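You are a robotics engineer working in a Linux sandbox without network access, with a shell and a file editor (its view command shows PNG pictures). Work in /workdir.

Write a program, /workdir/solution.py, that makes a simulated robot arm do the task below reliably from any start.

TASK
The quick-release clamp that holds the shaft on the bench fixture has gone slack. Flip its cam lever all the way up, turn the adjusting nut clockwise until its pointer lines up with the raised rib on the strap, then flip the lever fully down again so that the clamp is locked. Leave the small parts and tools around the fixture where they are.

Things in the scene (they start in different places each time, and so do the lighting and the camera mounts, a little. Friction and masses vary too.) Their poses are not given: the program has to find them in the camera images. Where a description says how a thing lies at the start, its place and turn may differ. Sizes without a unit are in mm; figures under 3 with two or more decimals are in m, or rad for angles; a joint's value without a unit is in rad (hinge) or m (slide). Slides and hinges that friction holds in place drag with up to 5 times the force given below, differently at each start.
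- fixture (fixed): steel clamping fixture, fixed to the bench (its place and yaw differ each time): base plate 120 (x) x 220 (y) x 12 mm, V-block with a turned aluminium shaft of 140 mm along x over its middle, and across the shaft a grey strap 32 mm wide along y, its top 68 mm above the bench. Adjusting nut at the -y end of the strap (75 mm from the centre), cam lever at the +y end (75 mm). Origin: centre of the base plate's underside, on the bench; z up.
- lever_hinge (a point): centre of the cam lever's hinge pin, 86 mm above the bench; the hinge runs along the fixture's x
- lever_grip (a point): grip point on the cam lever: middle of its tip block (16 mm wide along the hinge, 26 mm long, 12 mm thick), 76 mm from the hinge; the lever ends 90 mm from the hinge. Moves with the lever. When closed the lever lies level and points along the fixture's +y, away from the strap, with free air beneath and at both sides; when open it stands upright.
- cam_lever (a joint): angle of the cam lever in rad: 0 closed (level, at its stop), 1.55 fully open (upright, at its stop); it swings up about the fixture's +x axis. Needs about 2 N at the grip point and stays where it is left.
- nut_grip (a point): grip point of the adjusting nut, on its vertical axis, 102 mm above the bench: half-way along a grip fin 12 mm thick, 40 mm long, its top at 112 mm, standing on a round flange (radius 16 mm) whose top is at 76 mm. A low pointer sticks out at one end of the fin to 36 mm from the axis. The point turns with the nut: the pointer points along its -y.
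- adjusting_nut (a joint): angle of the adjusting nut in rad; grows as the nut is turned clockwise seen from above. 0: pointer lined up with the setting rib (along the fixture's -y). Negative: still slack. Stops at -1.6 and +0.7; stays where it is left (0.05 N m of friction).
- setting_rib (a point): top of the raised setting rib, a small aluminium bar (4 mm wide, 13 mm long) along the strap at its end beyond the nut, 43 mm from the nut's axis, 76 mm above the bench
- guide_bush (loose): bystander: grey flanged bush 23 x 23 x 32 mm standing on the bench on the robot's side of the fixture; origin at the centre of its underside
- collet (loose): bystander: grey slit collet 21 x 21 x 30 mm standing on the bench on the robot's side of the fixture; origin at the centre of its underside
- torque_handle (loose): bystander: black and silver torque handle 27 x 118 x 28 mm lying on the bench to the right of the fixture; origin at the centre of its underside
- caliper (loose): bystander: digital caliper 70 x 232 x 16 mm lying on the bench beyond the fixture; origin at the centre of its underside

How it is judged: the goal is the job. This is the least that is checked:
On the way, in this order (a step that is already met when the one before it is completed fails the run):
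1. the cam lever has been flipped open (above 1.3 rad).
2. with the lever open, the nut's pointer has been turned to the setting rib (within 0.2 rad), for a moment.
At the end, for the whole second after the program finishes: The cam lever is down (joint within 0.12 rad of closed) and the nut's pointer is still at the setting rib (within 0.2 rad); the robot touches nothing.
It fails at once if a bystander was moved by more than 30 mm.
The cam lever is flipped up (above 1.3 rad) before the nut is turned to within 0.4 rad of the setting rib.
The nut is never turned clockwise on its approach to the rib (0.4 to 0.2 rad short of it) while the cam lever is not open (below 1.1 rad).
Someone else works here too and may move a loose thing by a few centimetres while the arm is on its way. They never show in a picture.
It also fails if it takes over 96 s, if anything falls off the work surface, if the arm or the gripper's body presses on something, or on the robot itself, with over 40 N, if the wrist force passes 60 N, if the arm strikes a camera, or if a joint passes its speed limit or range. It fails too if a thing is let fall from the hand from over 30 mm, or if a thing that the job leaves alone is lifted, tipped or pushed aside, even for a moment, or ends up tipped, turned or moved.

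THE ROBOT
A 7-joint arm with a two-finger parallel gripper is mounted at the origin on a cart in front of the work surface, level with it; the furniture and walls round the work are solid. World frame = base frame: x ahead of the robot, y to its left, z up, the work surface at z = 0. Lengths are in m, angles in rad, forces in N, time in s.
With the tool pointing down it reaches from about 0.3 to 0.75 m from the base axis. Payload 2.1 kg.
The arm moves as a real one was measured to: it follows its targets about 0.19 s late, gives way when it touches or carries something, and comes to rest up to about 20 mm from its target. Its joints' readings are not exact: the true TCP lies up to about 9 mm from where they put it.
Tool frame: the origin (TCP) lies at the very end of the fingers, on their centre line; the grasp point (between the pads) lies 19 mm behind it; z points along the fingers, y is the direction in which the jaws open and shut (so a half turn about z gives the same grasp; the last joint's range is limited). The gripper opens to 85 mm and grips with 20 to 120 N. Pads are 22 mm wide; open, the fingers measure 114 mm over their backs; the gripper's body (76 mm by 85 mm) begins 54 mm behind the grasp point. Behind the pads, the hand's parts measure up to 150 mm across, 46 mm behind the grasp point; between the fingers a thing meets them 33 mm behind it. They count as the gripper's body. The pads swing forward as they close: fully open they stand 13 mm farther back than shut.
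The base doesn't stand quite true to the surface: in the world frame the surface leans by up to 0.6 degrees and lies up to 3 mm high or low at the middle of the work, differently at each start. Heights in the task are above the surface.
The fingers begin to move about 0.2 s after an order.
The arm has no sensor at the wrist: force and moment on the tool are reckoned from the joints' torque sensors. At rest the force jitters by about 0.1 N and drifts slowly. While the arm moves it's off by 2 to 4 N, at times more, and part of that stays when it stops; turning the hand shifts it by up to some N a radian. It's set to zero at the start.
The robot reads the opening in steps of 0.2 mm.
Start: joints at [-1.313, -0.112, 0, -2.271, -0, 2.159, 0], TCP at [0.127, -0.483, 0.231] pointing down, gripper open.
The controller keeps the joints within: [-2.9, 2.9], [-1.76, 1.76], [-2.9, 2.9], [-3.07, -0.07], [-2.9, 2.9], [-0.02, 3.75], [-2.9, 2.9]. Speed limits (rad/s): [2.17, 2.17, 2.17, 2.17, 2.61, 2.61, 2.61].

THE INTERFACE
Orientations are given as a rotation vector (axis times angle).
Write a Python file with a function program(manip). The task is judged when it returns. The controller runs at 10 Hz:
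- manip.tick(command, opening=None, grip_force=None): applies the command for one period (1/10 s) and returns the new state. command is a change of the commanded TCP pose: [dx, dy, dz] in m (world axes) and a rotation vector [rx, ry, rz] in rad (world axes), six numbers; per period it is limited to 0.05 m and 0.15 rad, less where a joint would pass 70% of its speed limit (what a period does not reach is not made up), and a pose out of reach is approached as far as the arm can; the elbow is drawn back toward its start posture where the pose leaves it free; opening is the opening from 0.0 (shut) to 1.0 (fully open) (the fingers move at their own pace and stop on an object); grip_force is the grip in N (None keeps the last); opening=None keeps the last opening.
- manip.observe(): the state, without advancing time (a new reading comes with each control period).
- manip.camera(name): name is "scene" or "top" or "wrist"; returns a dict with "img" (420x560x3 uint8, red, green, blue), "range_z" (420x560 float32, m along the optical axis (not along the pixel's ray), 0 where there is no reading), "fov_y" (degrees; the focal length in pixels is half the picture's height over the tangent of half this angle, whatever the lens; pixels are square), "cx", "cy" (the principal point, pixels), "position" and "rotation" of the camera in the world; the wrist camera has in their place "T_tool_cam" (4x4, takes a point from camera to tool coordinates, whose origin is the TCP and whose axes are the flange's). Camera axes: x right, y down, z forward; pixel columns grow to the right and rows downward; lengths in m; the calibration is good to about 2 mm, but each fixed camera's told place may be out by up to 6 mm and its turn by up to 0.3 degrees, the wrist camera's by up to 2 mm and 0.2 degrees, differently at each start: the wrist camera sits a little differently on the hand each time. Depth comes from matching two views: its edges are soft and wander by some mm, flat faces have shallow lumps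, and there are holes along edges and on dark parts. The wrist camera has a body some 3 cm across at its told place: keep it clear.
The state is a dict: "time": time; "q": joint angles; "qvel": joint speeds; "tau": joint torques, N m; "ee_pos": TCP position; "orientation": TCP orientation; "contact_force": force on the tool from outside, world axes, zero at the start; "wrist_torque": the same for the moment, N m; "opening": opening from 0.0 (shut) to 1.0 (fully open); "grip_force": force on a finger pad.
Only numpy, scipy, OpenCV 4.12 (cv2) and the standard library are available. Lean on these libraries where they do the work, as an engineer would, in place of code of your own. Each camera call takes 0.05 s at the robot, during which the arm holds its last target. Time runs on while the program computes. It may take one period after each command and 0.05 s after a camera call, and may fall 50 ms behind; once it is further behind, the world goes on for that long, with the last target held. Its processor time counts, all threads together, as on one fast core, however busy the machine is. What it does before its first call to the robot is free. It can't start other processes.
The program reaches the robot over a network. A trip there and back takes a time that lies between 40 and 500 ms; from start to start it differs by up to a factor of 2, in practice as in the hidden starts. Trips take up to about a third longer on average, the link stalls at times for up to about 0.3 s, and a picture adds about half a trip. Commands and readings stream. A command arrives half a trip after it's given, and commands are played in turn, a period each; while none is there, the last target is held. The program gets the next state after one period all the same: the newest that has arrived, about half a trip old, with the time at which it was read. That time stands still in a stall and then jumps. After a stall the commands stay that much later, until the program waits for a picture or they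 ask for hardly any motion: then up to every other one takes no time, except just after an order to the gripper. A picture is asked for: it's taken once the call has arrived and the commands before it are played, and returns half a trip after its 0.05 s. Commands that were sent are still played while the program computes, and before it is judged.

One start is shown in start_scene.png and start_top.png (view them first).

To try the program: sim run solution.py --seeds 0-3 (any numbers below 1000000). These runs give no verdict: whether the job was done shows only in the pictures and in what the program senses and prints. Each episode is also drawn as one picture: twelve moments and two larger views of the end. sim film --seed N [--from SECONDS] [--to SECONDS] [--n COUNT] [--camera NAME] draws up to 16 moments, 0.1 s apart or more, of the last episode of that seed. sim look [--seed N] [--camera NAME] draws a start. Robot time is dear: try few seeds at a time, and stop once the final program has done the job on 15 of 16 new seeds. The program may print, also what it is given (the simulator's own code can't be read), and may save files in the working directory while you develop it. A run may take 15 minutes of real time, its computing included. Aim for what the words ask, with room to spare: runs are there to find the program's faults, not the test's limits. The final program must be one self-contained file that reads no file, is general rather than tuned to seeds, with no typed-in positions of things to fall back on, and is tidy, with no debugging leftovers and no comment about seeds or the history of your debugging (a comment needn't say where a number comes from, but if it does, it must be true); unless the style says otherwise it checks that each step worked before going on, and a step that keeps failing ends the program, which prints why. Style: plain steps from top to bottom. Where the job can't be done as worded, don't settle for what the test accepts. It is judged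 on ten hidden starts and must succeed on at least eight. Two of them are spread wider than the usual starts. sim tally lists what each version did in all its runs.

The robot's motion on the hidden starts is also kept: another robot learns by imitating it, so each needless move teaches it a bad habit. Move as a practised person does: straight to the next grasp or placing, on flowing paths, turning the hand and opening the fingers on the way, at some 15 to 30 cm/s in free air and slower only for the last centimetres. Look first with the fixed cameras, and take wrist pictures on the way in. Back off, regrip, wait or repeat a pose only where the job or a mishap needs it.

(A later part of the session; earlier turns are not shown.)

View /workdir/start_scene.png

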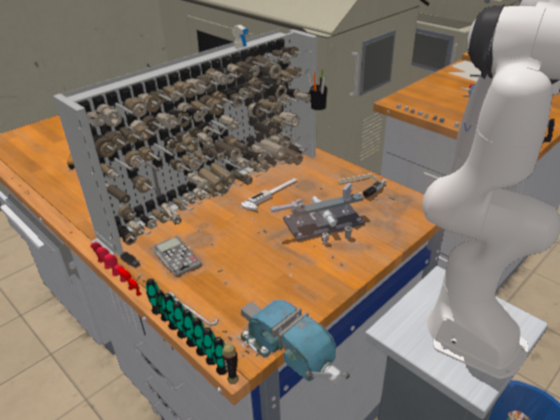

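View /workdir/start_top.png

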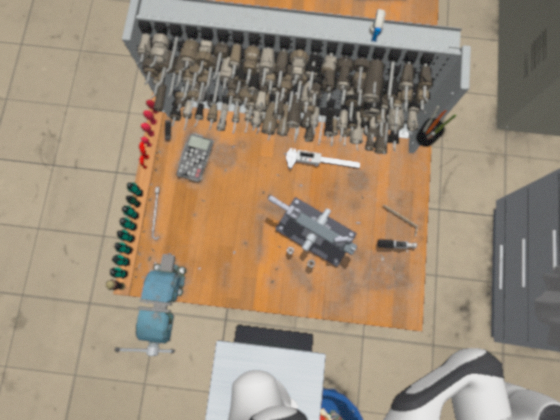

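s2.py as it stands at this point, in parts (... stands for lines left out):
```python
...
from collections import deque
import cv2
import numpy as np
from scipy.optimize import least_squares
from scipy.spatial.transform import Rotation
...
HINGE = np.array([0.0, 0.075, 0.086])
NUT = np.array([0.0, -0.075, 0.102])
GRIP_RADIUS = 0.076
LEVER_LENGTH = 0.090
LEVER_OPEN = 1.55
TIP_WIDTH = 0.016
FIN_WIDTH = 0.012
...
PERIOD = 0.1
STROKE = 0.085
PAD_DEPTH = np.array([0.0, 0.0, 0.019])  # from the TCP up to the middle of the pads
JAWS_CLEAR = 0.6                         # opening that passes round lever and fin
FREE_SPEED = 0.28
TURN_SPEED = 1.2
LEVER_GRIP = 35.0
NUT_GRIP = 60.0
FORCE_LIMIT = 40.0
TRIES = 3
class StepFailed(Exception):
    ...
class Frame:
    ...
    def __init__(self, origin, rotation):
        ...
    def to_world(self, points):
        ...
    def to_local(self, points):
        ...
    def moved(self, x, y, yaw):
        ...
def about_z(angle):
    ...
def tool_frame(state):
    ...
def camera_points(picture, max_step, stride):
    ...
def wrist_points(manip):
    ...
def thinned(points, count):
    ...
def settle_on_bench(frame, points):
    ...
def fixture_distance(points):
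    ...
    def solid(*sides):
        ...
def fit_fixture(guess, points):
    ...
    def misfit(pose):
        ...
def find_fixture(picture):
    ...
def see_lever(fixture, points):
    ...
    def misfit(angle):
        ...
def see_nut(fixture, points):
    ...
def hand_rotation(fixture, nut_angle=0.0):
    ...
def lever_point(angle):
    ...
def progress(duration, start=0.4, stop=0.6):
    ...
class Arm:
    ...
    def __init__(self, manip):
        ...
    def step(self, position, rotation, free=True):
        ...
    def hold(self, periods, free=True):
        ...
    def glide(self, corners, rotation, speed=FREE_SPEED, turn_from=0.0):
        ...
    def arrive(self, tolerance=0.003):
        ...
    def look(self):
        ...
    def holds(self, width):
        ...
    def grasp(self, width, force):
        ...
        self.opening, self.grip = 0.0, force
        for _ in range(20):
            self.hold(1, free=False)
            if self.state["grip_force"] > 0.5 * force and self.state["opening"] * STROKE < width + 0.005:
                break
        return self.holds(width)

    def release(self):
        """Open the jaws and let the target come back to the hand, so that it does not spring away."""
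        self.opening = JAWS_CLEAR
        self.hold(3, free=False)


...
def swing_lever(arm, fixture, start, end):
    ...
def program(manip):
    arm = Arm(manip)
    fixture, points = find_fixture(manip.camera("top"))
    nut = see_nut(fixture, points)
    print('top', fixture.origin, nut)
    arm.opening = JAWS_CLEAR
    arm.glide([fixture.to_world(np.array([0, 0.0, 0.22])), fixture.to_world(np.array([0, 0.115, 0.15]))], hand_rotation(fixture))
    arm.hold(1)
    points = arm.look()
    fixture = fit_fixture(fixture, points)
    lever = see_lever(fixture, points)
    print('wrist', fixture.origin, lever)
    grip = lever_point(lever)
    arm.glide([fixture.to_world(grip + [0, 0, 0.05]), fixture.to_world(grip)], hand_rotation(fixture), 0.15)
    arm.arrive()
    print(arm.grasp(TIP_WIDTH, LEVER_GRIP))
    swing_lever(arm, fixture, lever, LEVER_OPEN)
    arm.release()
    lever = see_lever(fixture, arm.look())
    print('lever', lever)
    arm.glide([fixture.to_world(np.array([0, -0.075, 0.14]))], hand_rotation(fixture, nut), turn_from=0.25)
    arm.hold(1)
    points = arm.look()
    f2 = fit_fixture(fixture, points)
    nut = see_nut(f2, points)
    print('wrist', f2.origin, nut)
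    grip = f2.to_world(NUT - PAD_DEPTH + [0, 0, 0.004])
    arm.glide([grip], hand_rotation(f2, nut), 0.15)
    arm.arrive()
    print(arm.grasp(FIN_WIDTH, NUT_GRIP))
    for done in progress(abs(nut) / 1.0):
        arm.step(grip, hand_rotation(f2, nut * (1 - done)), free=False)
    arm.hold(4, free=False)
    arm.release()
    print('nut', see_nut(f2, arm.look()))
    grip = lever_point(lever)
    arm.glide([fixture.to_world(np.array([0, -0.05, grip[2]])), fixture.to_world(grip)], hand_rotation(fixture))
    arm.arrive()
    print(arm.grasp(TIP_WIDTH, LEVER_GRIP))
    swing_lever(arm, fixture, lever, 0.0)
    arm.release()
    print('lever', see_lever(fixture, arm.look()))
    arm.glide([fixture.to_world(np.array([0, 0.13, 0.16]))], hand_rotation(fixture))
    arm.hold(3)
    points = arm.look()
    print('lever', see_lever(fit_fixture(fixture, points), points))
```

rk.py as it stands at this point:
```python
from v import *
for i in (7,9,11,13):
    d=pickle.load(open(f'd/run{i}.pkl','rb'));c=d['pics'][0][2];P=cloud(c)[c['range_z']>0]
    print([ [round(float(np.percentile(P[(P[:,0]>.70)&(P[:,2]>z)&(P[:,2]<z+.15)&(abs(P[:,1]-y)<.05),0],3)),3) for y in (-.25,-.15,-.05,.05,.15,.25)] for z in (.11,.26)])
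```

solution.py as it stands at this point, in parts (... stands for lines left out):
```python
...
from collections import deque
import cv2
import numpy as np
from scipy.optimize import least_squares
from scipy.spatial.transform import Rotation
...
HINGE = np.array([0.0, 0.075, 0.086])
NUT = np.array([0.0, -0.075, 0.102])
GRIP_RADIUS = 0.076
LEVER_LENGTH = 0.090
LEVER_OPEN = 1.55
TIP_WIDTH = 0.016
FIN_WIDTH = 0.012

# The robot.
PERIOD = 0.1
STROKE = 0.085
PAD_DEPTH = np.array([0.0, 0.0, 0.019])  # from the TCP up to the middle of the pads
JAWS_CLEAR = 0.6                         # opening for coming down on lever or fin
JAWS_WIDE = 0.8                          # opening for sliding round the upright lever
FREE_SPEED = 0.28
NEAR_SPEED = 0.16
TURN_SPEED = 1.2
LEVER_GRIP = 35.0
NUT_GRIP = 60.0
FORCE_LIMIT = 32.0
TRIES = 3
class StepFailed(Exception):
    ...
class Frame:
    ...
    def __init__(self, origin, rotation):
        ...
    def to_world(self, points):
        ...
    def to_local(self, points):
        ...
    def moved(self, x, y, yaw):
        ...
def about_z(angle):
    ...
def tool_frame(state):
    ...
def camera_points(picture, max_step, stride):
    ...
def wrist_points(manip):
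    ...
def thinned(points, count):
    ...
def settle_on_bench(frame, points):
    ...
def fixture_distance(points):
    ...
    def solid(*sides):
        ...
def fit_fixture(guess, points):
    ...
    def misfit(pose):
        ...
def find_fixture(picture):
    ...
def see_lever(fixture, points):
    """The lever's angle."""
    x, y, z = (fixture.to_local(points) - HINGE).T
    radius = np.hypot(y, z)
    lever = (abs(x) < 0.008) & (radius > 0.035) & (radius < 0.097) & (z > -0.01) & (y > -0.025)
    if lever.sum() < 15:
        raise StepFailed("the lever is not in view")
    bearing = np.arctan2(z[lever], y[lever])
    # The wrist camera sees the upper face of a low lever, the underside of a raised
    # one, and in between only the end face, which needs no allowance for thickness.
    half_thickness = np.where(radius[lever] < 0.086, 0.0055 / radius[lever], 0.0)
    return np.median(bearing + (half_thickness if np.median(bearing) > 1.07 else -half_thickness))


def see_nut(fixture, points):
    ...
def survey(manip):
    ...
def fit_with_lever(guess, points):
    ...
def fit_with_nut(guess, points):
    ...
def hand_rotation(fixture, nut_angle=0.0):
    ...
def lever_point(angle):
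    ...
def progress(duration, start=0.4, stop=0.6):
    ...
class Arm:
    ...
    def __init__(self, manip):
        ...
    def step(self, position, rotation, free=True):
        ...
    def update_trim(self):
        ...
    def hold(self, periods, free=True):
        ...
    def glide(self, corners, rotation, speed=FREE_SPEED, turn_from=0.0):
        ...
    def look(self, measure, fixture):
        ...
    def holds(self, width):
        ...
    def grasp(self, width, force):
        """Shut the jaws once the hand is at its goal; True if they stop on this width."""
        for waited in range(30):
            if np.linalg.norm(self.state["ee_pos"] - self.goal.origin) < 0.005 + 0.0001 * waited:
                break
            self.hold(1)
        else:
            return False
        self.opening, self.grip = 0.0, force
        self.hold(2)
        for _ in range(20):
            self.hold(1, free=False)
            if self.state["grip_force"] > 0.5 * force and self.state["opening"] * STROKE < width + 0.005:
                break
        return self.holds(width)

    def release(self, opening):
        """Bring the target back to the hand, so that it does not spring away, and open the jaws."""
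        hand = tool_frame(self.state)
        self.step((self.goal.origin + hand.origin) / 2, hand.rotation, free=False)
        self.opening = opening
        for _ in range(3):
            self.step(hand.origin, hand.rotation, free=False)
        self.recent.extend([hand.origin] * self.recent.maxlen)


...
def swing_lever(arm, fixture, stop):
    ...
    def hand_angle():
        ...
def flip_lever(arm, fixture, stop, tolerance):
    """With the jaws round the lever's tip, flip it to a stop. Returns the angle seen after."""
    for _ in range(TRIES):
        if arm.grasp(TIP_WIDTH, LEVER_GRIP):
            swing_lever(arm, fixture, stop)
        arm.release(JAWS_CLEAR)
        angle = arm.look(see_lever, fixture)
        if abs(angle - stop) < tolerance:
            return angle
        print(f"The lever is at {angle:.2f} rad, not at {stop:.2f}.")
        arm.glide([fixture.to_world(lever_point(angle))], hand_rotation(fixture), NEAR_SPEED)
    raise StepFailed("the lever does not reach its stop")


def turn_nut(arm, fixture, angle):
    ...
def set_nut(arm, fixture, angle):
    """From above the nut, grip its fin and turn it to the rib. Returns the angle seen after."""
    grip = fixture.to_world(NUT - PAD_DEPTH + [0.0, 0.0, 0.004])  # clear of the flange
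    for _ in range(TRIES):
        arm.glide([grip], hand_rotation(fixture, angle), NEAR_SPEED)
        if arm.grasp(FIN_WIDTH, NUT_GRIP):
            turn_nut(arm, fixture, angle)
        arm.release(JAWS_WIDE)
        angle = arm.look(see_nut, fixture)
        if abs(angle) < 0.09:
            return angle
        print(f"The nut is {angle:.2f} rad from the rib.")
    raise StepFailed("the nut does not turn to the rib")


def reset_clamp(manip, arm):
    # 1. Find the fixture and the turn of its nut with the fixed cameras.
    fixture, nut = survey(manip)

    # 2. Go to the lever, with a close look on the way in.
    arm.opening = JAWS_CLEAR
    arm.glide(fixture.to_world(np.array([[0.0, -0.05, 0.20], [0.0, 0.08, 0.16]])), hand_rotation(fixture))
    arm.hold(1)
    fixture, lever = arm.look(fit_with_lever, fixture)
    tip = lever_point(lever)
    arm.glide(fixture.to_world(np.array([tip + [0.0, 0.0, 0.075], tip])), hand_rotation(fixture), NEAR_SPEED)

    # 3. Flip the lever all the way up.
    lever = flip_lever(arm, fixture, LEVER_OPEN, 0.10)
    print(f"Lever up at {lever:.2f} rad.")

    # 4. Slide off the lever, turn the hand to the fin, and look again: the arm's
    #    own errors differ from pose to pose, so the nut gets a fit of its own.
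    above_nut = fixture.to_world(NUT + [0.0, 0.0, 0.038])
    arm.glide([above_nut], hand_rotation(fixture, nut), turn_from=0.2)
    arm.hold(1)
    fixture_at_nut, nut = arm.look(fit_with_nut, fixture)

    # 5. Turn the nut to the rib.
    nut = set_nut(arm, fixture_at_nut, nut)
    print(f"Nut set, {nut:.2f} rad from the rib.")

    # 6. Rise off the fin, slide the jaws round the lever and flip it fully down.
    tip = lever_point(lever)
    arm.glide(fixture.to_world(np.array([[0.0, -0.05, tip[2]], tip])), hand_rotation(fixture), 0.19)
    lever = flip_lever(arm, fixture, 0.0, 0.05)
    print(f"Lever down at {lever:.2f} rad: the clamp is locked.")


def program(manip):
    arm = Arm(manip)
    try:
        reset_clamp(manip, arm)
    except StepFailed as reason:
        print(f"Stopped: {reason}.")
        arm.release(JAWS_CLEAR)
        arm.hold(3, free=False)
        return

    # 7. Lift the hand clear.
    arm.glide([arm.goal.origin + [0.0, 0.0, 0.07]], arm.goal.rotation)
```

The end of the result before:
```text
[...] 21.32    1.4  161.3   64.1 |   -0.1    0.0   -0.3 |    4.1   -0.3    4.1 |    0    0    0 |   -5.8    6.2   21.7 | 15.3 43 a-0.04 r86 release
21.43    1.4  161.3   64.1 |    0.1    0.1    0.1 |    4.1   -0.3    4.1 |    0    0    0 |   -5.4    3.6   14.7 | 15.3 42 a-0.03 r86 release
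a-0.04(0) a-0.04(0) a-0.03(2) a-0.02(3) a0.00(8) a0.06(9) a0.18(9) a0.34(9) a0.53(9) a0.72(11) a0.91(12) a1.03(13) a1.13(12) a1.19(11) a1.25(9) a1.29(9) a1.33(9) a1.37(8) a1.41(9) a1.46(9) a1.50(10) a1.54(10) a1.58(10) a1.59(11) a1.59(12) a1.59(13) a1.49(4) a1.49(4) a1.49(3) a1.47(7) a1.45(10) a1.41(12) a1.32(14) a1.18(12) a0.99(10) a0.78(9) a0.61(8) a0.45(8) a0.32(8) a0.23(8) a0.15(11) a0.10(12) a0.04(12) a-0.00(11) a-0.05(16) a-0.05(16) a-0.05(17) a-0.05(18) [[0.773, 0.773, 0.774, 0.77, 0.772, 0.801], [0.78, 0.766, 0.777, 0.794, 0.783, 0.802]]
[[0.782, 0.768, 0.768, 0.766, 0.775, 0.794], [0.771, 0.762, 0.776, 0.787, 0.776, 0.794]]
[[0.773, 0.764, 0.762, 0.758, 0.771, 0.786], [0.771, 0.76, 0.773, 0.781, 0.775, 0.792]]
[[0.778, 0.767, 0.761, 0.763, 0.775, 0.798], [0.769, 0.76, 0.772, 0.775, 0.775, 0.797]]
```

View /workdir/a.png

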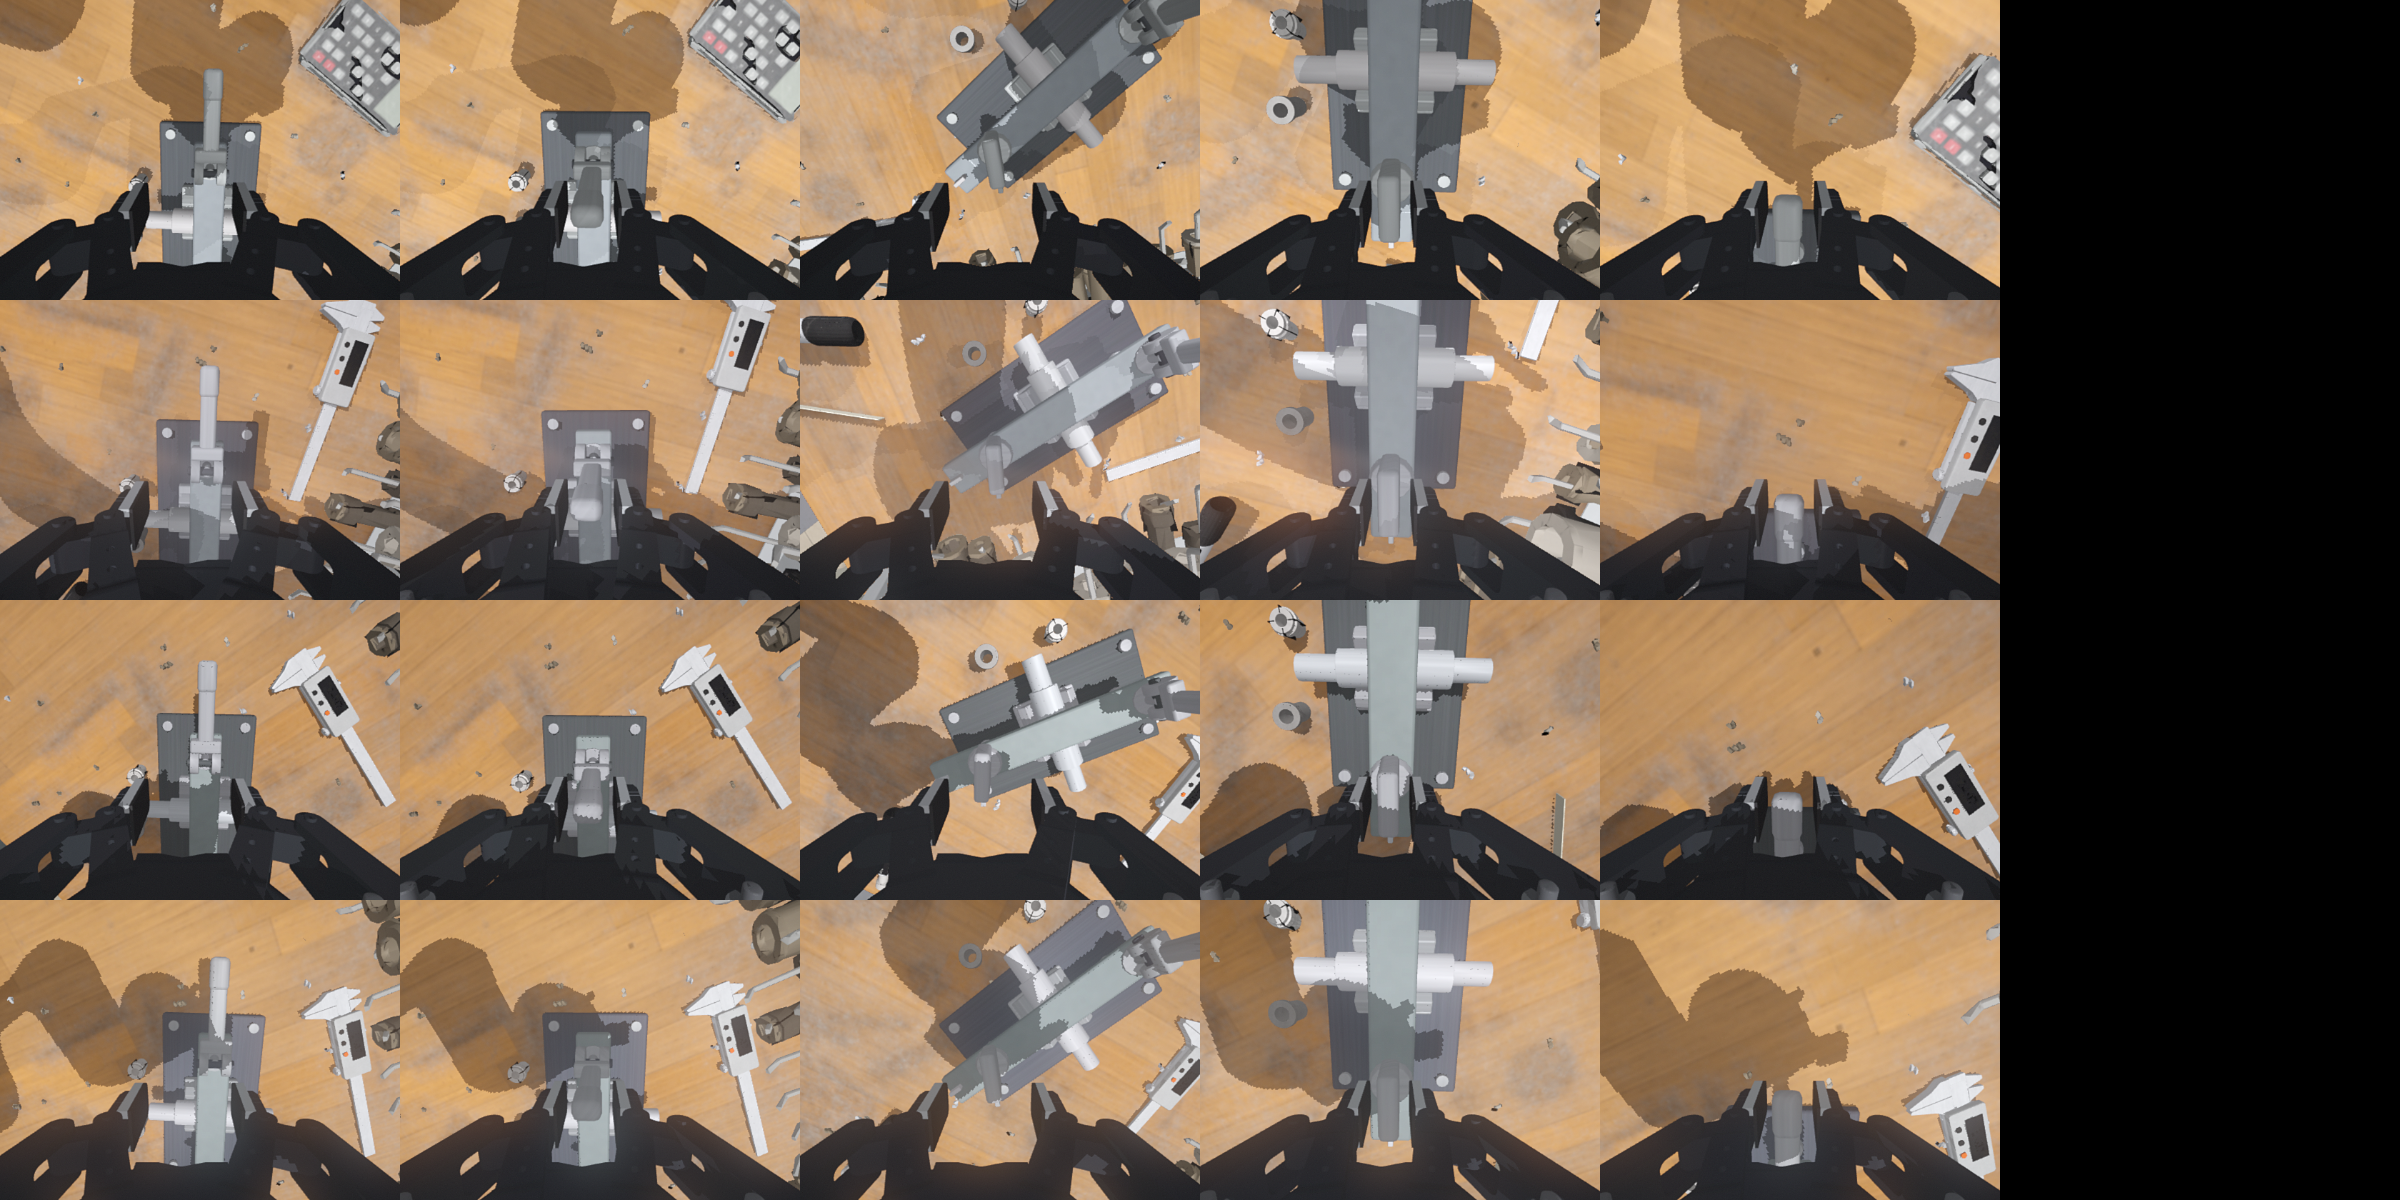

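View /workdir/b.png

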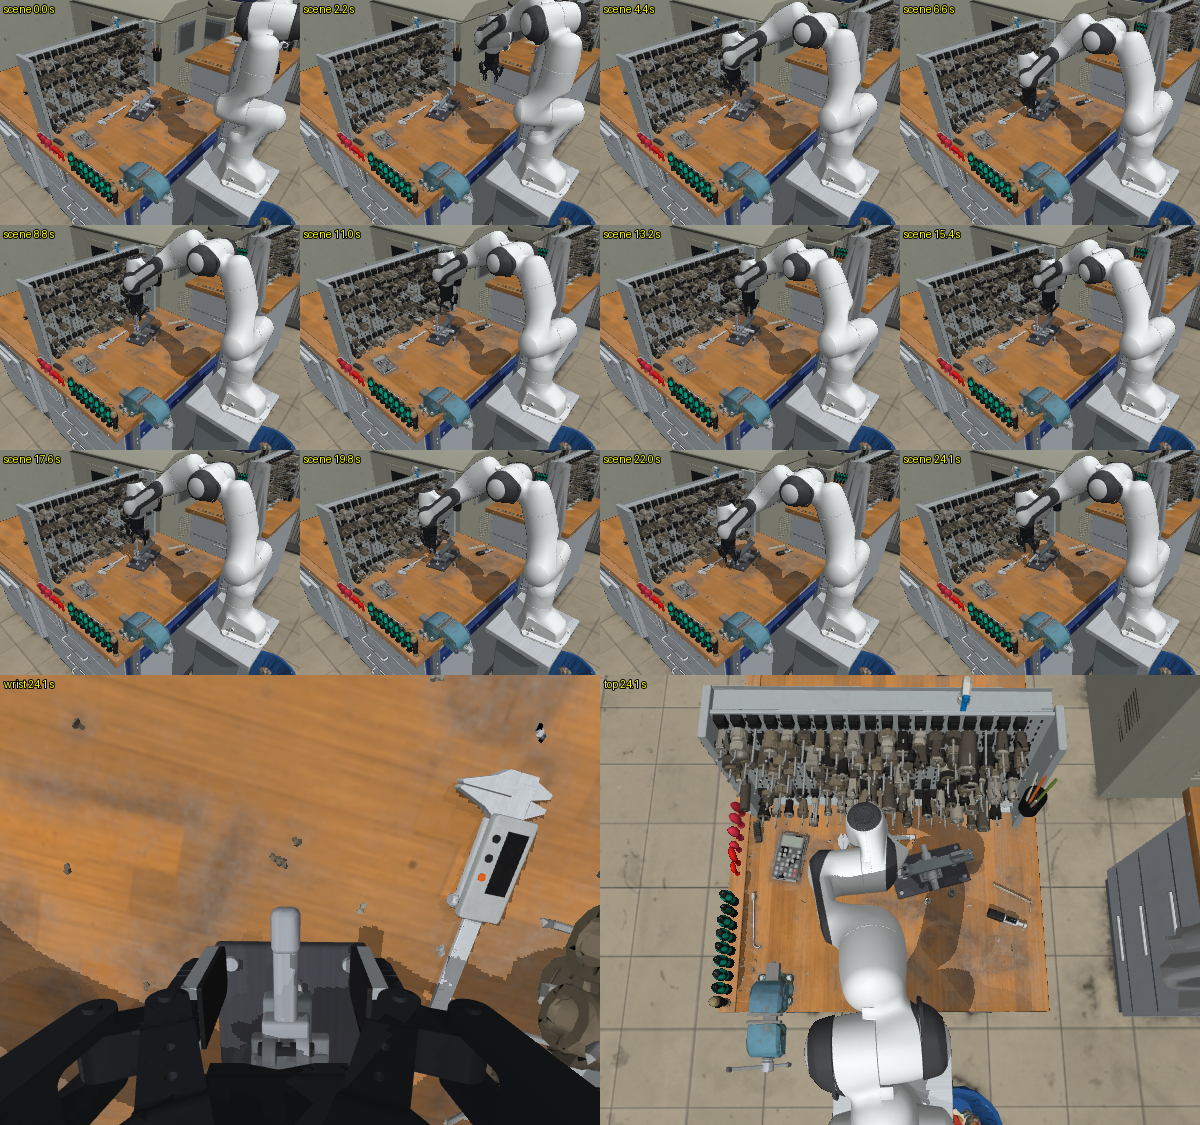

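```bash
cd /workdir; python3 - <<'E'
s=open('solution.py').read()
def rep(a,b):
    global s
    assert s.count(a)>=1,a
    s=s.replace(a,b)
rep("    x, y, z = (fixture.to_local(points) - HINGE).T","    x, y, z = (settle_on_bench(fixture, points).to_local(points) - HINGE).T")
rep('''JAWS_CLEAR = 0.6                         # opening for coming down on lever or fin
JAWS_WIDE = 0.8                          # opening for sliding round the upright lever
''','''JAWS_CLEAR = 0.65                        # opening that passes round lever and fin
''')
rep("arm.release(JAWS_CLEAR)","arm.release()");rep("arm.release(JAWS_WIDE)","arm.release()")
rep("def release(self, opening)","def release(self)");rep("self.opening = opening\n","self.opening = JAWS_CLEAR\n")
rep('''        for waited in range(30):
            if np.linalg.norm(self.state["ee_pos"] - self.goal.origin) < 0.005 + 0.0001 * waited:
''','''        tolerance = np.array([0.005, 0.008, 0.005])  # the jaws centre the hand along y
        for waited in range(30):
            if np.linalg.norm(self.goal.to_local(self.state["ee_pos"]) / tolerance) < 1 + 0.03 * waited:
''')
rep("LEVER_OPEN, 0.10)","LEVER_OPEN, 0.12)");rep("fixture, 0.0, 0.05)","fixture, 0.0, 0.06)")
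open('solution.py','w').write(s)
E
cat > t5.py <<'E'
from solution import *
import pickle
class M:
    def camera(s,n): return s.c
    def observe(s): return s.b
for i in range(3,15):
    d=pickle.load(open(f'd/run{i}.pkl','rb'));f=Frame(d['fits'][1][1],Rotation.from_rotvec(d['fits'][1][2]));r=[]
    for k in (1,2,5):
        m=M();_,_,m.c,m.b=d['pics'][k];r.append(see_lever(f,wrist_points(m)))
    rr=[];prev=0
    for l in d['log']:
        sw='swing' in l[4]
        if sw!=prev: h=f.to_local(l[3]['ee_pos'])+PAD_DEPTH-HINGE;rr.append(int(np.hypot(*h[1:])*1e3))
        prev=sw
    print(i,np.round(r,3),rr)
E
python3 t5.py
```

```text
3 [0.002 1.538 0.007] [77, 75, 75, 79]
4 [0.054 1.544 0.003] [73, 72, 75, 79]
5 [0.034 1.538 0.01 ] [78, 76, 74, 78]
6 [0.046 1.537 0.009] [77, 76, 75, 81]
7 [0.02  1.546 0.009] [75, 73, 75, 78]
8 [0.076 1.542 0.006] [79, 79, 74, 79]
9 [0.043 1.48  0.01 ] [75, 66, 76, 86]
10 [0.083 1.531 0.006] [77, 74, 75, 79]
11 [0.047 1.53  0.005] [77, 77, 74, 79]
12 [0.03  1.564 0.008] [77, 76, 75, 76]
13 [0.007 1.493 0.014] [74, 70, 77, 86]
14 [0.061 1.55  0.008] [75, 76, 77, 81]
```

```bash
cd /workdir; cat > t6.py <<'E'
from solution import *
import pickle
class M:
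    def camera(s,n): return s.c
    def observe(s): return s.b
for i in range(3,15):
    d=pickle.load(open(f'd/run{i}.pkl','rb'));F=[Frame(a[1],Rotation.from_rotvec(a[2])) for a in d['fits']]
    m=M();_,_,m.c,m.b=d['pics'][1];p=wrist_points(m);g=fit_fixture(F[1],p);l=F[1].to_local(p);t=l[(l[:,1]>.13)&(l[:,2]>.08)&(abs(l[:,0])<.02)]
    print(i,np.round([f.rotation.as_euler('xyz')[2] for f in F+[g]],3),np.round(F[1].to_local(g.origin)*1e3,1),np.round(F[1].to_local(F[2].origin)*1e3,1),'tip x %.1f end %.1f'%(t[:,0].mean()*1e3,np.percentile(t[:,1],99.5)*1e3))
E
python3 t6.py
```

```text
3 [-0.183 -0.195 -0.173 -0.192] [-0.2  0.1 -0. ] [-1.2 -3.1  0.5] tip x 1.1 end 162.6
4 [0.078 0.076 0.093 0.074] [0.1 0.1 0. ] [-0.1 -1.4 -1.1] tip x 1.7 end 162.1
5 [-0.302 -0.318 -0.295 -0.312] [-0.1 -0.1 -0. ] [-0.9 -1.   0.7] tip x 0.6 end 163.0
6 [-0.166 -0.176 -0.159 -0.172] [ 0.3  0.2 -0. ] [-1.  -3.3  0.3] tip x 1.3 end 162.7
7 [-0.255 -0.245 -0.23  -0.246] [ 0.6 -0.1  0. ] [-0.  -0.6 -0.7] tip x 2.0 end 163.3
8 [-0.617 -0.611 -0.597 -0.621] [-0.8 -0.4 -0. ] [-3.  -2.9  1.1] tip x 2.5 end 161.4
9 [0.484 0.487 0.5   0.481] [ 0.6 -0.3  0. ] [-2.1  3.1 -2.5] tip x 2.4 end 162.5
10 [-0.372 -0.383 -0.369 -0.384] [-0.1  0.1 -0. ] [-1.9 -2.   0.4] tip x 1.2 end 162.8
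11 [-0.408 -0.421 -0.404 -0.423] [-0.1 -0.2 -0. ] [-1.6 -0.9 -0.5] tip x 1.7 end 162.4
12 [-0.038 -0.046 -0.028 -0.044] [-0.3  0.  -0. ] [-1.6 -4.5  1.1] tip x 0.7 end 163.1
13 [0.27  0.263 0.284 0.262] [ 0.1 -0.2  0. ] [ 1.8  2.7 -1.6] tip x 1.5 end 163.9
14 [0.124 0.132 0.144 0.128] [-0.  -0.2  0. ] [-2.5 -0.9 -1.1] tip x 1.7 end 162.2
```

```bash
cd /workdir; cat solution.py
```

```bash
cd /workdir; sim run solution.py --seeds 2000-2007 | grep -v drawn
```

```text
"""Re-set a quick-release clamp: lever up, nut to the rib, lever down.

The hand points down throughout. It pinches the lever's tip with the jaws along
the hinge, so the tip swivels between the pads while the hand follows the arc.
"""
from collections import deque

import cv2
import numpy as np
from scipy.optimize import least_squares
from scipy.spatial.transform import Rotation

# The fixture, in its own frame (m, rad).
HINGE = np.array([0.0, 0.075, 0.086])
NUT = np.array([0.0, -0.075, 0.102])
GRIP_RADIUS = 0.076
LEVER_LENGTH = 0.090
LEVER_OPEN = 1.55
TIP_WIDTH = 0.016
FIN_WIDTH = 0.012

# The robot.
PERIOD = 0.1
STROKE = 0.085
PAD_DEPTH = np.array([0.0, 0.0, 0.019])  # from the TCP up to the middle of the pads
JAWS_CLEAR = 0.65                        # opening that passes round lever and fin
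FREE_SPEED = 0.28
NEAR_SPEED = 0.16
TURN_SPEED = 1.2
LEVER_GRIP = 35.0
NUT_GRIP = 60.0
FORCE_LIMIT = 32.0
TRIES = 3


class StepFailed(Exception):
    """A step cannot be completed; the message says why."""


class Frame:
    """A pose in the world."""

    def __init__(self, origin, rotation):
        self.origin, self.rotation = np.asarray(origin, float), rotation

    def to_world(self, points):
        return points @ self.rotation.as_matrix().T + self.origin

    def to_local(self, points):
        return (points - self.origin) @ self.rotation.as_matrix()

    def moved(self, x, y, yaw):
        return Frame(self.to_world(np.array([x, y, 0.0])), self.rotation * about_z(yaw))


def about_z(angle):
    return Rotation.from_rotvec([0.0, 0.0, angle])


def tool_frame(state):
    return Frame(state["ee_pos"], Rotation.from_rotvec(state["orientation"]))


# ---------------------------------------------------------------- seeing

def camera_points(picture, max_step, stride):
    """The picture's points in camera axes, without holes and soft depth edges."""
    depth = picture["range_z"]
    kernel = np.ones((3, 3), np.uint8)
    nearest = cv2.erode(np.where(depth > 0, depth, np.float32(99)), kernel)
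    valid = (depth > 0) & (cv2.dilate(depth, kernel) - nearest < max_step)
    rows, cols = (stride * index for index in np.nonzero(valid[::stride, ::stride]))
    z = depth[rows, cols]
    focal = depth.shape[0] / 2 / np.tan(np.radians(picture["fov_y"]) / 2)
    return np.c_[(cols - picture["cx"]) * z / focal, (rows - picture["cy"]) * z / focal, z]


def wrist_points(manip):
    """World points seen by the wrist camera, without the gripper's own."""
    picture = manip.camera("wrist")
    state = manip.observe()
    mount = picture["T_tool_cam"]
    points = camera_points(picture, 0.008, 2) @ mount[:3, :3].T + mount[:3, 3]
    x, y, z = points.T
    fingers = (z < 0.004) & (abs(x) < 0.025) & (abs(y) > 0.010)
    return tool_frame(state).to_world(points[~fingers & (z > -0.046)])


def thinned(points, count):
    return points[::max(1, len(points) // count)]


def settle_on_bench(frame, points):
    """The frame, lifted and tilted so that its xy plane lies on the bench."""
    local = frame.to_local(thinned(points, 8000))
    local = local[abs(local[:, 2]) < 0.035]
    if len(local) < 300:
        raise StepFailed("the bench is not in view")
    terms = np.c_[local[:, :2], np.ones(len(local))]
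    plane = np.array([0.0, 0.0, np.percentile(local[:, 2], 30)])
    for band in (0.008, 0.005, 0.004, 0.003):
        flat = abs(terms @ plane - local[:, 2]) < band
        plane = np.linalg.lstsq(terms[flat], local[flat, 2], rcond=None)[0]
    return Frame(frame.to_world(np.array([0.0, 0.0, plane[2]])),
                 frame.rotation * Rotation.from_rotvec([plane[1], -plane[0], 0.0]))


def fixture_distance(points):
    """Signed distance from points in the fixture's frame to its fixed parts and the bench."""
    x, y, z = points.T
    x = abs(x)

    def solid(*sides):
        sides = np.array(sides)
        return np.sqrt((np.maximum(sides, 0) ** 2).sum(0)) + np.minimum(sides.max(0), 0)

    from_shaft = np.hypot(y, z - 0.043)
    return np.min([
        z,                                                                  # bench
        solid(x - 0.060, abs(y) - 0.110, z - 0.012),                        # base plate
        solid(x - 0.070, from_shaft - 0.009),                               # shaft's ends
        solid(x - 0.035, from_shaft - 0.013),                               # shaft's middle
        solid(x - 0.016, abs(y + 0.015) - 0.110, abs(z - 0.062) - 0.006),   # strap
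        solid(x - 0.014, np.hypot(y - HINGE[1], z - HINGE[2]) - 0.010),     # cam
    ], axis=0)


def fit_fixture(guess, points):
    """The fixture's frame that fits the points best, starting from a guess."""
    frame = settle_on_bench(guess, points)
    local = frame.to_local(points)
    x, y, z = local.T
    near = (abs(x) < 0.075) & (abs(y) < 0.135) & (abs(z - 0.045) < 0.053)
    moving = (z > 0.072) & (abs(y - HINGE[1]) > 0.014)
    local = thinned(local[near & ~moving], 2000)
    if len(local) < 300:
        raise StepFailed("the fixture is not in view")

    def misfit(pose):
        return fixture_distance(Frame([pose[0], pose[1], 0.0], about_z(pose[2])).to_local(local))

    pose = np.zeros(3)
    for scale in (0.005, 0.0015):
        fit = least_squares(misfit, pose, loss="cauchy", f_scale=scale,
                            x_scale=[0.01, 0.01, 0.1], ftol=1e-4, max_nfev=12)
        pose = fit.x
    x, y, z = Frame([pose[0], pose[1], 0.0], about_z(pose[2])).to_local(local).T
    raised = abs(fit.fun[z > 0.03])
    plate = z[(abs(x) < 0.055) & (abs(y) < 0.105) & (z < 0.025)]
    if (min(len(raised), len(plate)) < 20 or np.median(raised) > 0.006
            or np.median(abs(plate - 0.012)) > 0.005):
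        raise StepFailed("what the camera sees does not fit the fixture")
    return frame.moved(*pose)


def find_fixture(picture):
    """The fixture's frame and the world points, from a fixed camera's picture."""
    camera = Frame(picture["position"], Rotation.from_rotvec(picture["rotation"]))
    points = camera.to_world(camera_points(picture, 0.08, 1))
    points = points[(points[:, 0] > 0.2) & (np.hypot(points[:, 0], points[:, 1]) < 0.9)]
    bench = settle_on_bench(Frame(np.zeros(3), Rotation.identity()), points)
    local = bench.to_local(points)
    high = local[(local[:, 2] > 0.06) & (local[:, 2] < 0.18)]

    # Seen from above, strap and lever make one narrow bar about 0.29 m long.
    cells = tuple(((high[:, :2] + 1.0) / 0.005).astype(int).T)
    grid = np.zeros((400, 400), np.uint8)
    grid[cells] = 1
    labels = cv2.connectedComponents(cv2.dilate(grid, np.ones((3, 3), np.uint8)))[1][cells]
    for label in np.nonzero(np.bincount(labels) > 150)[0]:
        bar = high[labels == label]
        centre = bar[:, :2].mean(0)
        axes = np.linalg.svd(bar[:, :2] - centre, full_matrices=False)[2]
        along, across = axes @ (bar[:, :2] - centre).T
        if not (0.24 < np.ptp(along) < 0.33 and across.std() < 0.016):
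            continue
        ends = [np.median(bar[side * along > (side * along).max() - 0.025, 2]) for side in (1, -1)]
        side = 1 if ends[0] > ends[1] else -1  # the lever's end is the higher one
        ahead = side * axes[0]
        origin = centre + ahead * ((side * along).max() - HINGE[1] - LEVER_LENGTH)
        try:
            return fit_fixture(bench.moved(*origin, np.arctan2(-ahead[0], ahead[1])), points), points
        except StepFailed:
            continue  # some other long thing
    raise StepFailed("the fixture was not found")


def see_lever(fixture, points):
    """The lever's angle."""
    x, y, z = (settle_on_bench(fixture, points).to_local(points) - HINGE).T
    radius = np.hypot(y, z)
    lever = (abs(x) < 0.008) & (radius > 0.035) & (radius < 0.097) & (z > -0.01) & (y > -0.025)
    if lever.sum() < 15:
        raise StepFailed("the lever is not in view")
    bearing = np.arctan2(z[lever], y[lever])
    # The wrist camera sees the upper face of a low lever, the underside of a raised
    # one, and in between only the end face, which needs no allowance for thickness.
    half_thickness = np.where(radius[lever] < 0.086, 0.0055 / radius[lever], 0.0)
    return np.median(bearing + (half_thickness if np.median(bearing) > 1.07 else -half_thickness))


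def see_nut(fixture, points):
    """The nut's angle, from the direction of the top of its fin."""
    local = fixture.to_local(points) - NUT
    top = local[(np.hypot(local[:, 0], local[:, 1]) < 0.03) & (abs(local[:, 2] - 0.010) < 0.009), :2]
    if len(top) < 15:
        raise StepFailed("the nut is not in view")
    x, y = np.linalg.svd(top - top.mean(0), full_matrices=False)[2][0]
    # The fin looks alike after a half turn, but the stops leave it only one reading.
    return (np.arctan2(x, y) + 2.0) % np.pi - 2.0


def survey(manip):
    """The fixture's frame and the nut's rough angle, from the first fixed camera that shows them."""
    for name in ("top", "scene", "top"):
        try:
            fixture, points = find_fixture(manip.camera(name))
            return fixture, np.clip(see_nut(fixture, points), -1.6, 0.0)
        except StepFailed as reason:
            print(f"In the {name} camera, {reason}.")
    raise StepFailed("no fixed camera shows the fixture")


def fit_with_lever(guess, points):
    fixture = fit_fixture(guess, points)
    return fixture, see_lever(fixture, points)


def fit_with_nut(guess, points):
    fixture = fit_fixture(guess, points)
    return fixture, see_nut(fixture, points)


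# ---------------------------------------------------------------- moving

def hand_rotation(fixture, nut_angle=0.0):
    """Pointing down, with the jaws across the nut's fin; at 0 they lie along the hinge."""
    return fixture.rotation * about_z(-np.pi / 2 - nut_angle) * Rotation.from_rotvec([np.pi, 0, 0])


def lever_point(angle):
    """Where the TCP is, in the fixture's frame, when it holds the lever at this angle."""
    return HINGE + GRIP_RADIUS * np.array([0.0, np.cos(angle), np.sin(angle)]) - PAD_DEPTH


def progress(duration, start=0.4, stop=0.6):
    """The share of a move done after each period: ease in, cruise, ease out."""
    total = max(duration + (start + stop) / 2, start + stop)
    time = (np.arange(int(np.ceil(total / PERIOD))) + 0.5) * PERIOD
    ramp = np.minimum(1, np.minimum(time / start, (time[-1] + PERIOD / 2 - time) / stop))
    speed = np.sin(ramp * np.pi / 2) ** 2
    return np.cumsum(speed) / speed.sum()


class Arm:
    """Follows paths, trimming out the offset at which the arm trails its target."""

    def __init__(self, manip):
        self.manip = manip
        self.state = manip.observe()
        self.goal = self.sent = tool_frame(self.state)
        self.recent = deque([self.goal.origin] * 6, maxlen=6)
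        self.bias, self.trim = np.zeros(3), np.zeros(3)
        self.opening, self.grip = None, None

    def step(self, position, rotation, free=True):
        """One period toward a pose. The trim is held while the hand is not free."""
        self.goal = Frame(position, rotation)
        target = Frame(position + self.trim, rotation)
        command = np.r_[target.origin - self.sent.origin,
                        (target.rotation * self.sent.rotation.inv()).as_rotvec()]
        last_reading = self.state["time"]
        self.state = self.manip.tick(command, self.opening, self.grip)
        self.sent = target
        self.recent.append(position)
        if free and self.state["time"] > last_reading:
            self.update_trim()
            if np.linalg.norm(self.state["contact_force"]) > FORCE_LIMIT:
                raise StepFailed("the hand ran into something")

    def update_trim(self):
        # The reading belongs to a goal of some periods ago: take the nearest of them.
        past = np.linspace(self.recent[0], self.recent[3], 13) - self.state["ee_pos"]
        error = np.clip(past[np.argmin(np.linalg.norm(past, axis=1))], -0.012, 0.012)
        speed = np.linalg.norm(self.recent[3] - self.recent[0]) / (3 * PERIOD)
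        if speed > 0.2:  # an offset met at speed says little about the one at rest
            self.bias = 0.7 * self.bias
        else:
            self.bias = np.clip(self.bias + 0.17 * error, -0.025, 0.025)
        self.trim = self.bias + 0.35 * error

    def hold(self, periods, free=True):
        for _ in range(periods):
            self.step(self.goal.origin, self.goal.rotation, free)

    def glide(self, corners, rotation, speed=FREE_SPEED, turn_from=0.0):
        """Move on a curve that rounds the corners and ends at the last, turning on the way."""
        curve = np.array([self.goal.origin, *corners])[:, None, :]
        share = np.linspace(0, 1, 60)[:, None]
        while len(curve) > 1:
            curve = curve[:-1] * (1 - share) + curve[1:] * share
        curve = curve[0]
        length = np.r_[0, np.cumsum(np.linalg.norm(np.diff(curve, axis=0), axis=1))]
        first = self.goal.rotation
        turn = (rotation * first.inv()).as_rotvec()
        duration = max(length[-1] / speed, np.linalg.norm(turn) / TURN_SPEED / (1 - turn_from))
        for done in progress(duration):
            position = np.array([np.interp(done * length[-1], length, axis) for axis in curve.T])
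            turned = max(0.0, (done - turn_from) / (1 - turn_from))
            self.step(position, Rotation.from_rotvec(turned * turn) * first)

    def look(self, measure, fixture):
        """Apply a measurement to a wrist picture, taking another if it fails."""
        for tries_left in reversed(range(TRIES)):
            points = wrist_points(self.manip)
            self.state = self.manip.observe()
            try:
                if abs(self.state["qvel"]).max() > 0.4:
                    raise StepFailed("the arm is not still enough for a picture")
                return measure(fixture, points)
            except StepFailed:
                if not tries_left:
                    raise
                self.hold(2)

    def holds(self, width):
        return abs(self.state["opening"] * STROKE - width) < 0.005

    def grasp(self, width, force):
        """Shut the jaws once the hand is at its goal; True if they stop on this width."""
        tolerance = np.array([0.005, 0.008, 0.005])  # the jaws centre the hand along y
        for waited in range(30):
            if np.linalg.norm(self.goal.to_local(self.state["ee_pos"]) / tolerance) < 1 + 0.03 * waited:
                break
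            self.hold(1)
        else:
            return False
        self.opening, self.grip = 0.0, force
        self.hold(2)
        for _ in range(20):
            self.hold(1, free=False)
            if self.state["grip_force"] > 0.5 * force and self.state["opening"] * STROKE < width + 0.005:
                break
        return self.holds(width)

    def release(self):
        """Bring the target back to the hand, so that it does not spring away, and open the jaws."""
        hand = tool_frame(self.state)
        self.step((self.goal.origin + hand.origin) / 2, hand.rotation, free=False)
        self.opening = JAWS_CLEAR
        for _ in range(3):
            self.step(hand.origin, hand.rotation, free=False)
        self.recent.extend([hand.origin] * self.recent.maxlen)


# ---------------------------------------------------------------- the job

def swing_lever(arm, fixture, stop):
    """Carry the held lever along its arc until it rests on the stop at this angle.

    The arm gives way like a spring, so its target runs ahead along the arc's tangent.
    """
    def hand_angle():
        _, y, z = fixture.to_local(arm.state["ee_pos"]) + PAD_DEPTH - HINGE
        return np.arctan2(z, y)

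    rotation = hand_rotation(fixture)
    force_at_rest = arm.state["contact_force"]
    aim = hand_angle()
    sign = np.sign(stop - aim)
    moved_to, moved_at = aim, arm.state["time"]
    for period in range(80):
        angle = hand_angle()
        left = sign * (stop - angle)
        if sign * (angle - moved_to) > 0.015:
            moved_to, moved_at = angle, arm.state["time"]
        on_stop = left < 0.15 and period > 12 and arm.state["time"] - moved_at > 0.25
        strained = np.linalg.norm(arm.state["contact_force"] - force_at_rest) > FORCE_LIMIT
        if on_stop or strained or left < -0.15 or sign * (aim - angle) > 1.6 or not arm.holds(TIP_WIDTH):
            return
        rate = np.clip((left - 0.5) / 0.55, 0.42, 1.6)  # rad/s, slow well ahead of the stop
        aim += sign * rate * PERIOD
        ahead = angle + sign * min(0.3 * rate, sign * (aim - angle), max(left, 0.0))
        tangent = np.array([0.0, -np.sin(ahead), np.cos(ahead)])
        target = lever_point(ahead) + GRIP_RADIUS * (aim - ahead) * tangent
        arm.step(fixture.to_world(target), rotation, free=False)


def flip_lever(arm, fixture, stop, tolerance):
    """With the jaws round the lever's tip, flip it to a stop. Returns the angle seen after."""
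    for _ in range(TRIES):
        if arm.grasp(TIP_WIDTH, LEVER_GRIP):
            swing_lever(arm, fixture, stop)
        arm.release()
        angle = arm.look(see_lever, fixture)
        if abs(angle - stop) < tolerance:
            return angle
        print(f"The lever is at {angle:.2f} rad, not at {stop:.2f}.")
        arm.glide([fixture.to_world(lever_point(angle))], hand_rotation(fixture), NEAR_SPEED)
    raise StepFailed("the lever does not reach its stop")


def turn_nut(arm, fixture, angle):
    """Turn the held nut from this angle until the jaws lie square to the strap."""
    position = arm.goal.origin
    aim = -0.025 * np.sign(angle)  # the wrist gives a little under the nut's drag
    for done in progress(abs(angle) / TURN_SPEED):
        arm.step(position, hand_rotation(fixture, angle + done * (aim - angle)), free=False)
    arm.hold(2, free=False)
    for _ in range(20):
        turn = tool_frame(arm.state).rotation * hand_rotation(fixture).inv()
        left = turn.as_rotvec()[2]
        if abs(left) < 0.025:
            return
        aim += 0.15 * np.clip(left, -0.1, 0.1)
        arm.step(position, hand_rotation(fixture, aim), free=False)


def set_nut(arm, fixture, angle):
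    """From above the nut, grip its fin and turn it to the rib. Returns the angle seen after."""
    grip = fixture.to_world(NUT - PAD_DEPTH + [0.0, 0.0, 0.004])  # clear of the flange
    for _ in range(TRIES):
        arm.glide([grip], hand_rotation(fixture, angle), NEAR_SPEED)
        if arm.grasp(FIN_WIDTH, NUT_GRIP):
            turn_nut(arm, fixture, angle)
        arm.release()
        angle = arm.look(see_nut, fixture)
        if abs(angle) < 0.09:
            return angle
        print(f"The nut is {angle:.2f} rad from the rib.")
    raise StepFailed("the nut does not turn to the rib")


def reset_clamp(manip, arm):
    # 1. Find the fixture and the turn of its nut with the fixed cameras.
    fixture, nut = survey(manip)

    # 2. Go to the lever, with a close look on the way in.
    arm.opening = JAWS_CLEAR
    arm.glide(fixture.to_world(np.array([[0.0, -0.05, 0.20], [0.0, 0.08, 0.16]])), hand_rotation(fixture))
    arm.hold(1)
    fixture, lever = arm.look(fit_with_lever, fixture)
    tip = lever_point(lever)
    arm.glide(fixture.to_world(np.array([tip + [0.0, 0.0, 0.075], tip])), hand_rotation(fixture), NEAR_SPEED)

    # 3. Flip the lever all the way up.
    lever = flip_lever(arm, fixture, LEVER_OPEN, 0.12)
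    print(f"Lever up at {lever:.2f} rad.")

    # 4. Slide off the lever, turn the hand to the fin, and look again: the arm's
    #    own errors differ from pose to pose, so the nut gets a fit of its own.
    above_nut = fixture.to_world(NUT + [0.0, 0.0, 0.038])
    arm.glide([above_nut], hand_rotation(fixture, nut), turn_from=0.2)
    arm.hold(1)
    fixture_at_nut, nut = arm.look(fit_with_nut, fixture)

    # 5. Turn the nut to the rib.
    nut = set_nut(arm, fixture_at_nut, nut)
    print(f"Nut set, {nut:.2f} rad from the rib.")

    # 6. Rise off the fin, slide the jaws round the lever and flip it fully down.
    tip = lever_point(lever)
    arm.glide(fixture.to_world(np.array([[0.0, -0.05, tip[2]], tip])), hand_rotation(fixture), 0.19)
    lever = flip_lever(arm, fixture, 0.0, 0.06)
    print(f"Lever down at {lever:.2f} rad: the clamp is locked.")


def program(manip):
    arm = Arm(manip)
    try:
        reset_clamp(manip, arm)
    except StepFailed as reason:
        print(f"Stopped: {reason}.")
        arm.release()
        arm.hold(3, free=False)
        return

    # 7. Lift the hand clear.
    arm.glide([arm.goal.origin + [0.0, 0.0, 0.07]], arm.goal.rotation)
```

```text
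seed 2000: ran (23.41 s)
  peaks (forces smoothed over 0.04 s; joint_speed as a share of its limit): {'wrist_N': 20.8, 'joint_speed': 0.53}
  printed:
    Lever up at 1.54 rad.
    Nut set, -0.01 rad from the rib.
    Lever down at 0.01 rad: the clamp is locked.
seed 2001: ran (24.02 s)
  peaks (forces smoothed over 0.04 s; joint_speed as a share of its limit): {'wrist_N': 28.53, 'joint_speed': 0.55}
  printed:
    Lever up at 1.57 rad.
    Nut set, 0.02 rad from the rib.
    Lever down at 0.01 rad: the clamp is locked.
seed 2002: ran (22.64 s)
  peaks (forces smoothed over 0.04 s; joint_speed as a share of its limit): {'wrist_N': 19.69, 'joint_speed': 0.5}
  printed:
    Lever up at 1.53 rad.
    Nut set, 0.01 rad from the rib.
    Lever down at 0.00 rad: the clamp is locked.
seed 2003: ran (23.07 s)
  peaks (forces smoothed over 0.04 s; joint_speed as a share of its limit): {'wrist_N': 31.16, 'joint_speed': 0.52}
  printed:
    Lever up at 1.54 rad.
    Nut set, -0.00 rad from the rib.
    Lever down at 0.01 rad: the clamp is locked.
seed 2004: ran (23.59 s)
  peaks (forces smoothed over 0.04 s; joint_speed as a share of its limit): {'wrist_N': 21.05, 'joint_speed': 0.5}
  printed:
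    Lever up at 1.54 rad.
    Nut set, 0.00 rad from the rib.
    Lever down at 0.01 rad: the clamp is locked.
seed 2005: ran (23.48 s)
  peaks (forces smoothed over 0.04 s; joint_speed as a share of its limit): {'wrist_N': 27.99, 'joint_speed': 0.51}
  printed:
    Lever up at 1.56 rad.
    Nut set, 0.00 rad from the rib.
    Lever down at 0.00 rad: the clamp is locked.
seed 2006: ran (22.72 s)
  peaks (forces smoothed over 0.04 s; joint_speed as a share of its limit): {'wrist_N': 23.29, 'joint_speed': 0.54}
  printed:
    Lever up at 1.55 rad.
    Nut set, 0.01 rad from the rib.
    Lever down at 0.01 rad: the clamp is locked.
seed 2007: ran (21.65 s, 0.05 s of it while the program computed)
  peaks (forces smoothed over 0.04 s; joint_speed as a share of its limit): {'wrist_N': 21.1, 'joint_speed': 0.56}
  printed:
    Lever up at 1.54 rad.
    Nut set, -0.00 rad from the rib.
    Lever down at 0.01 rad: the clamp is locked.
8 run
```

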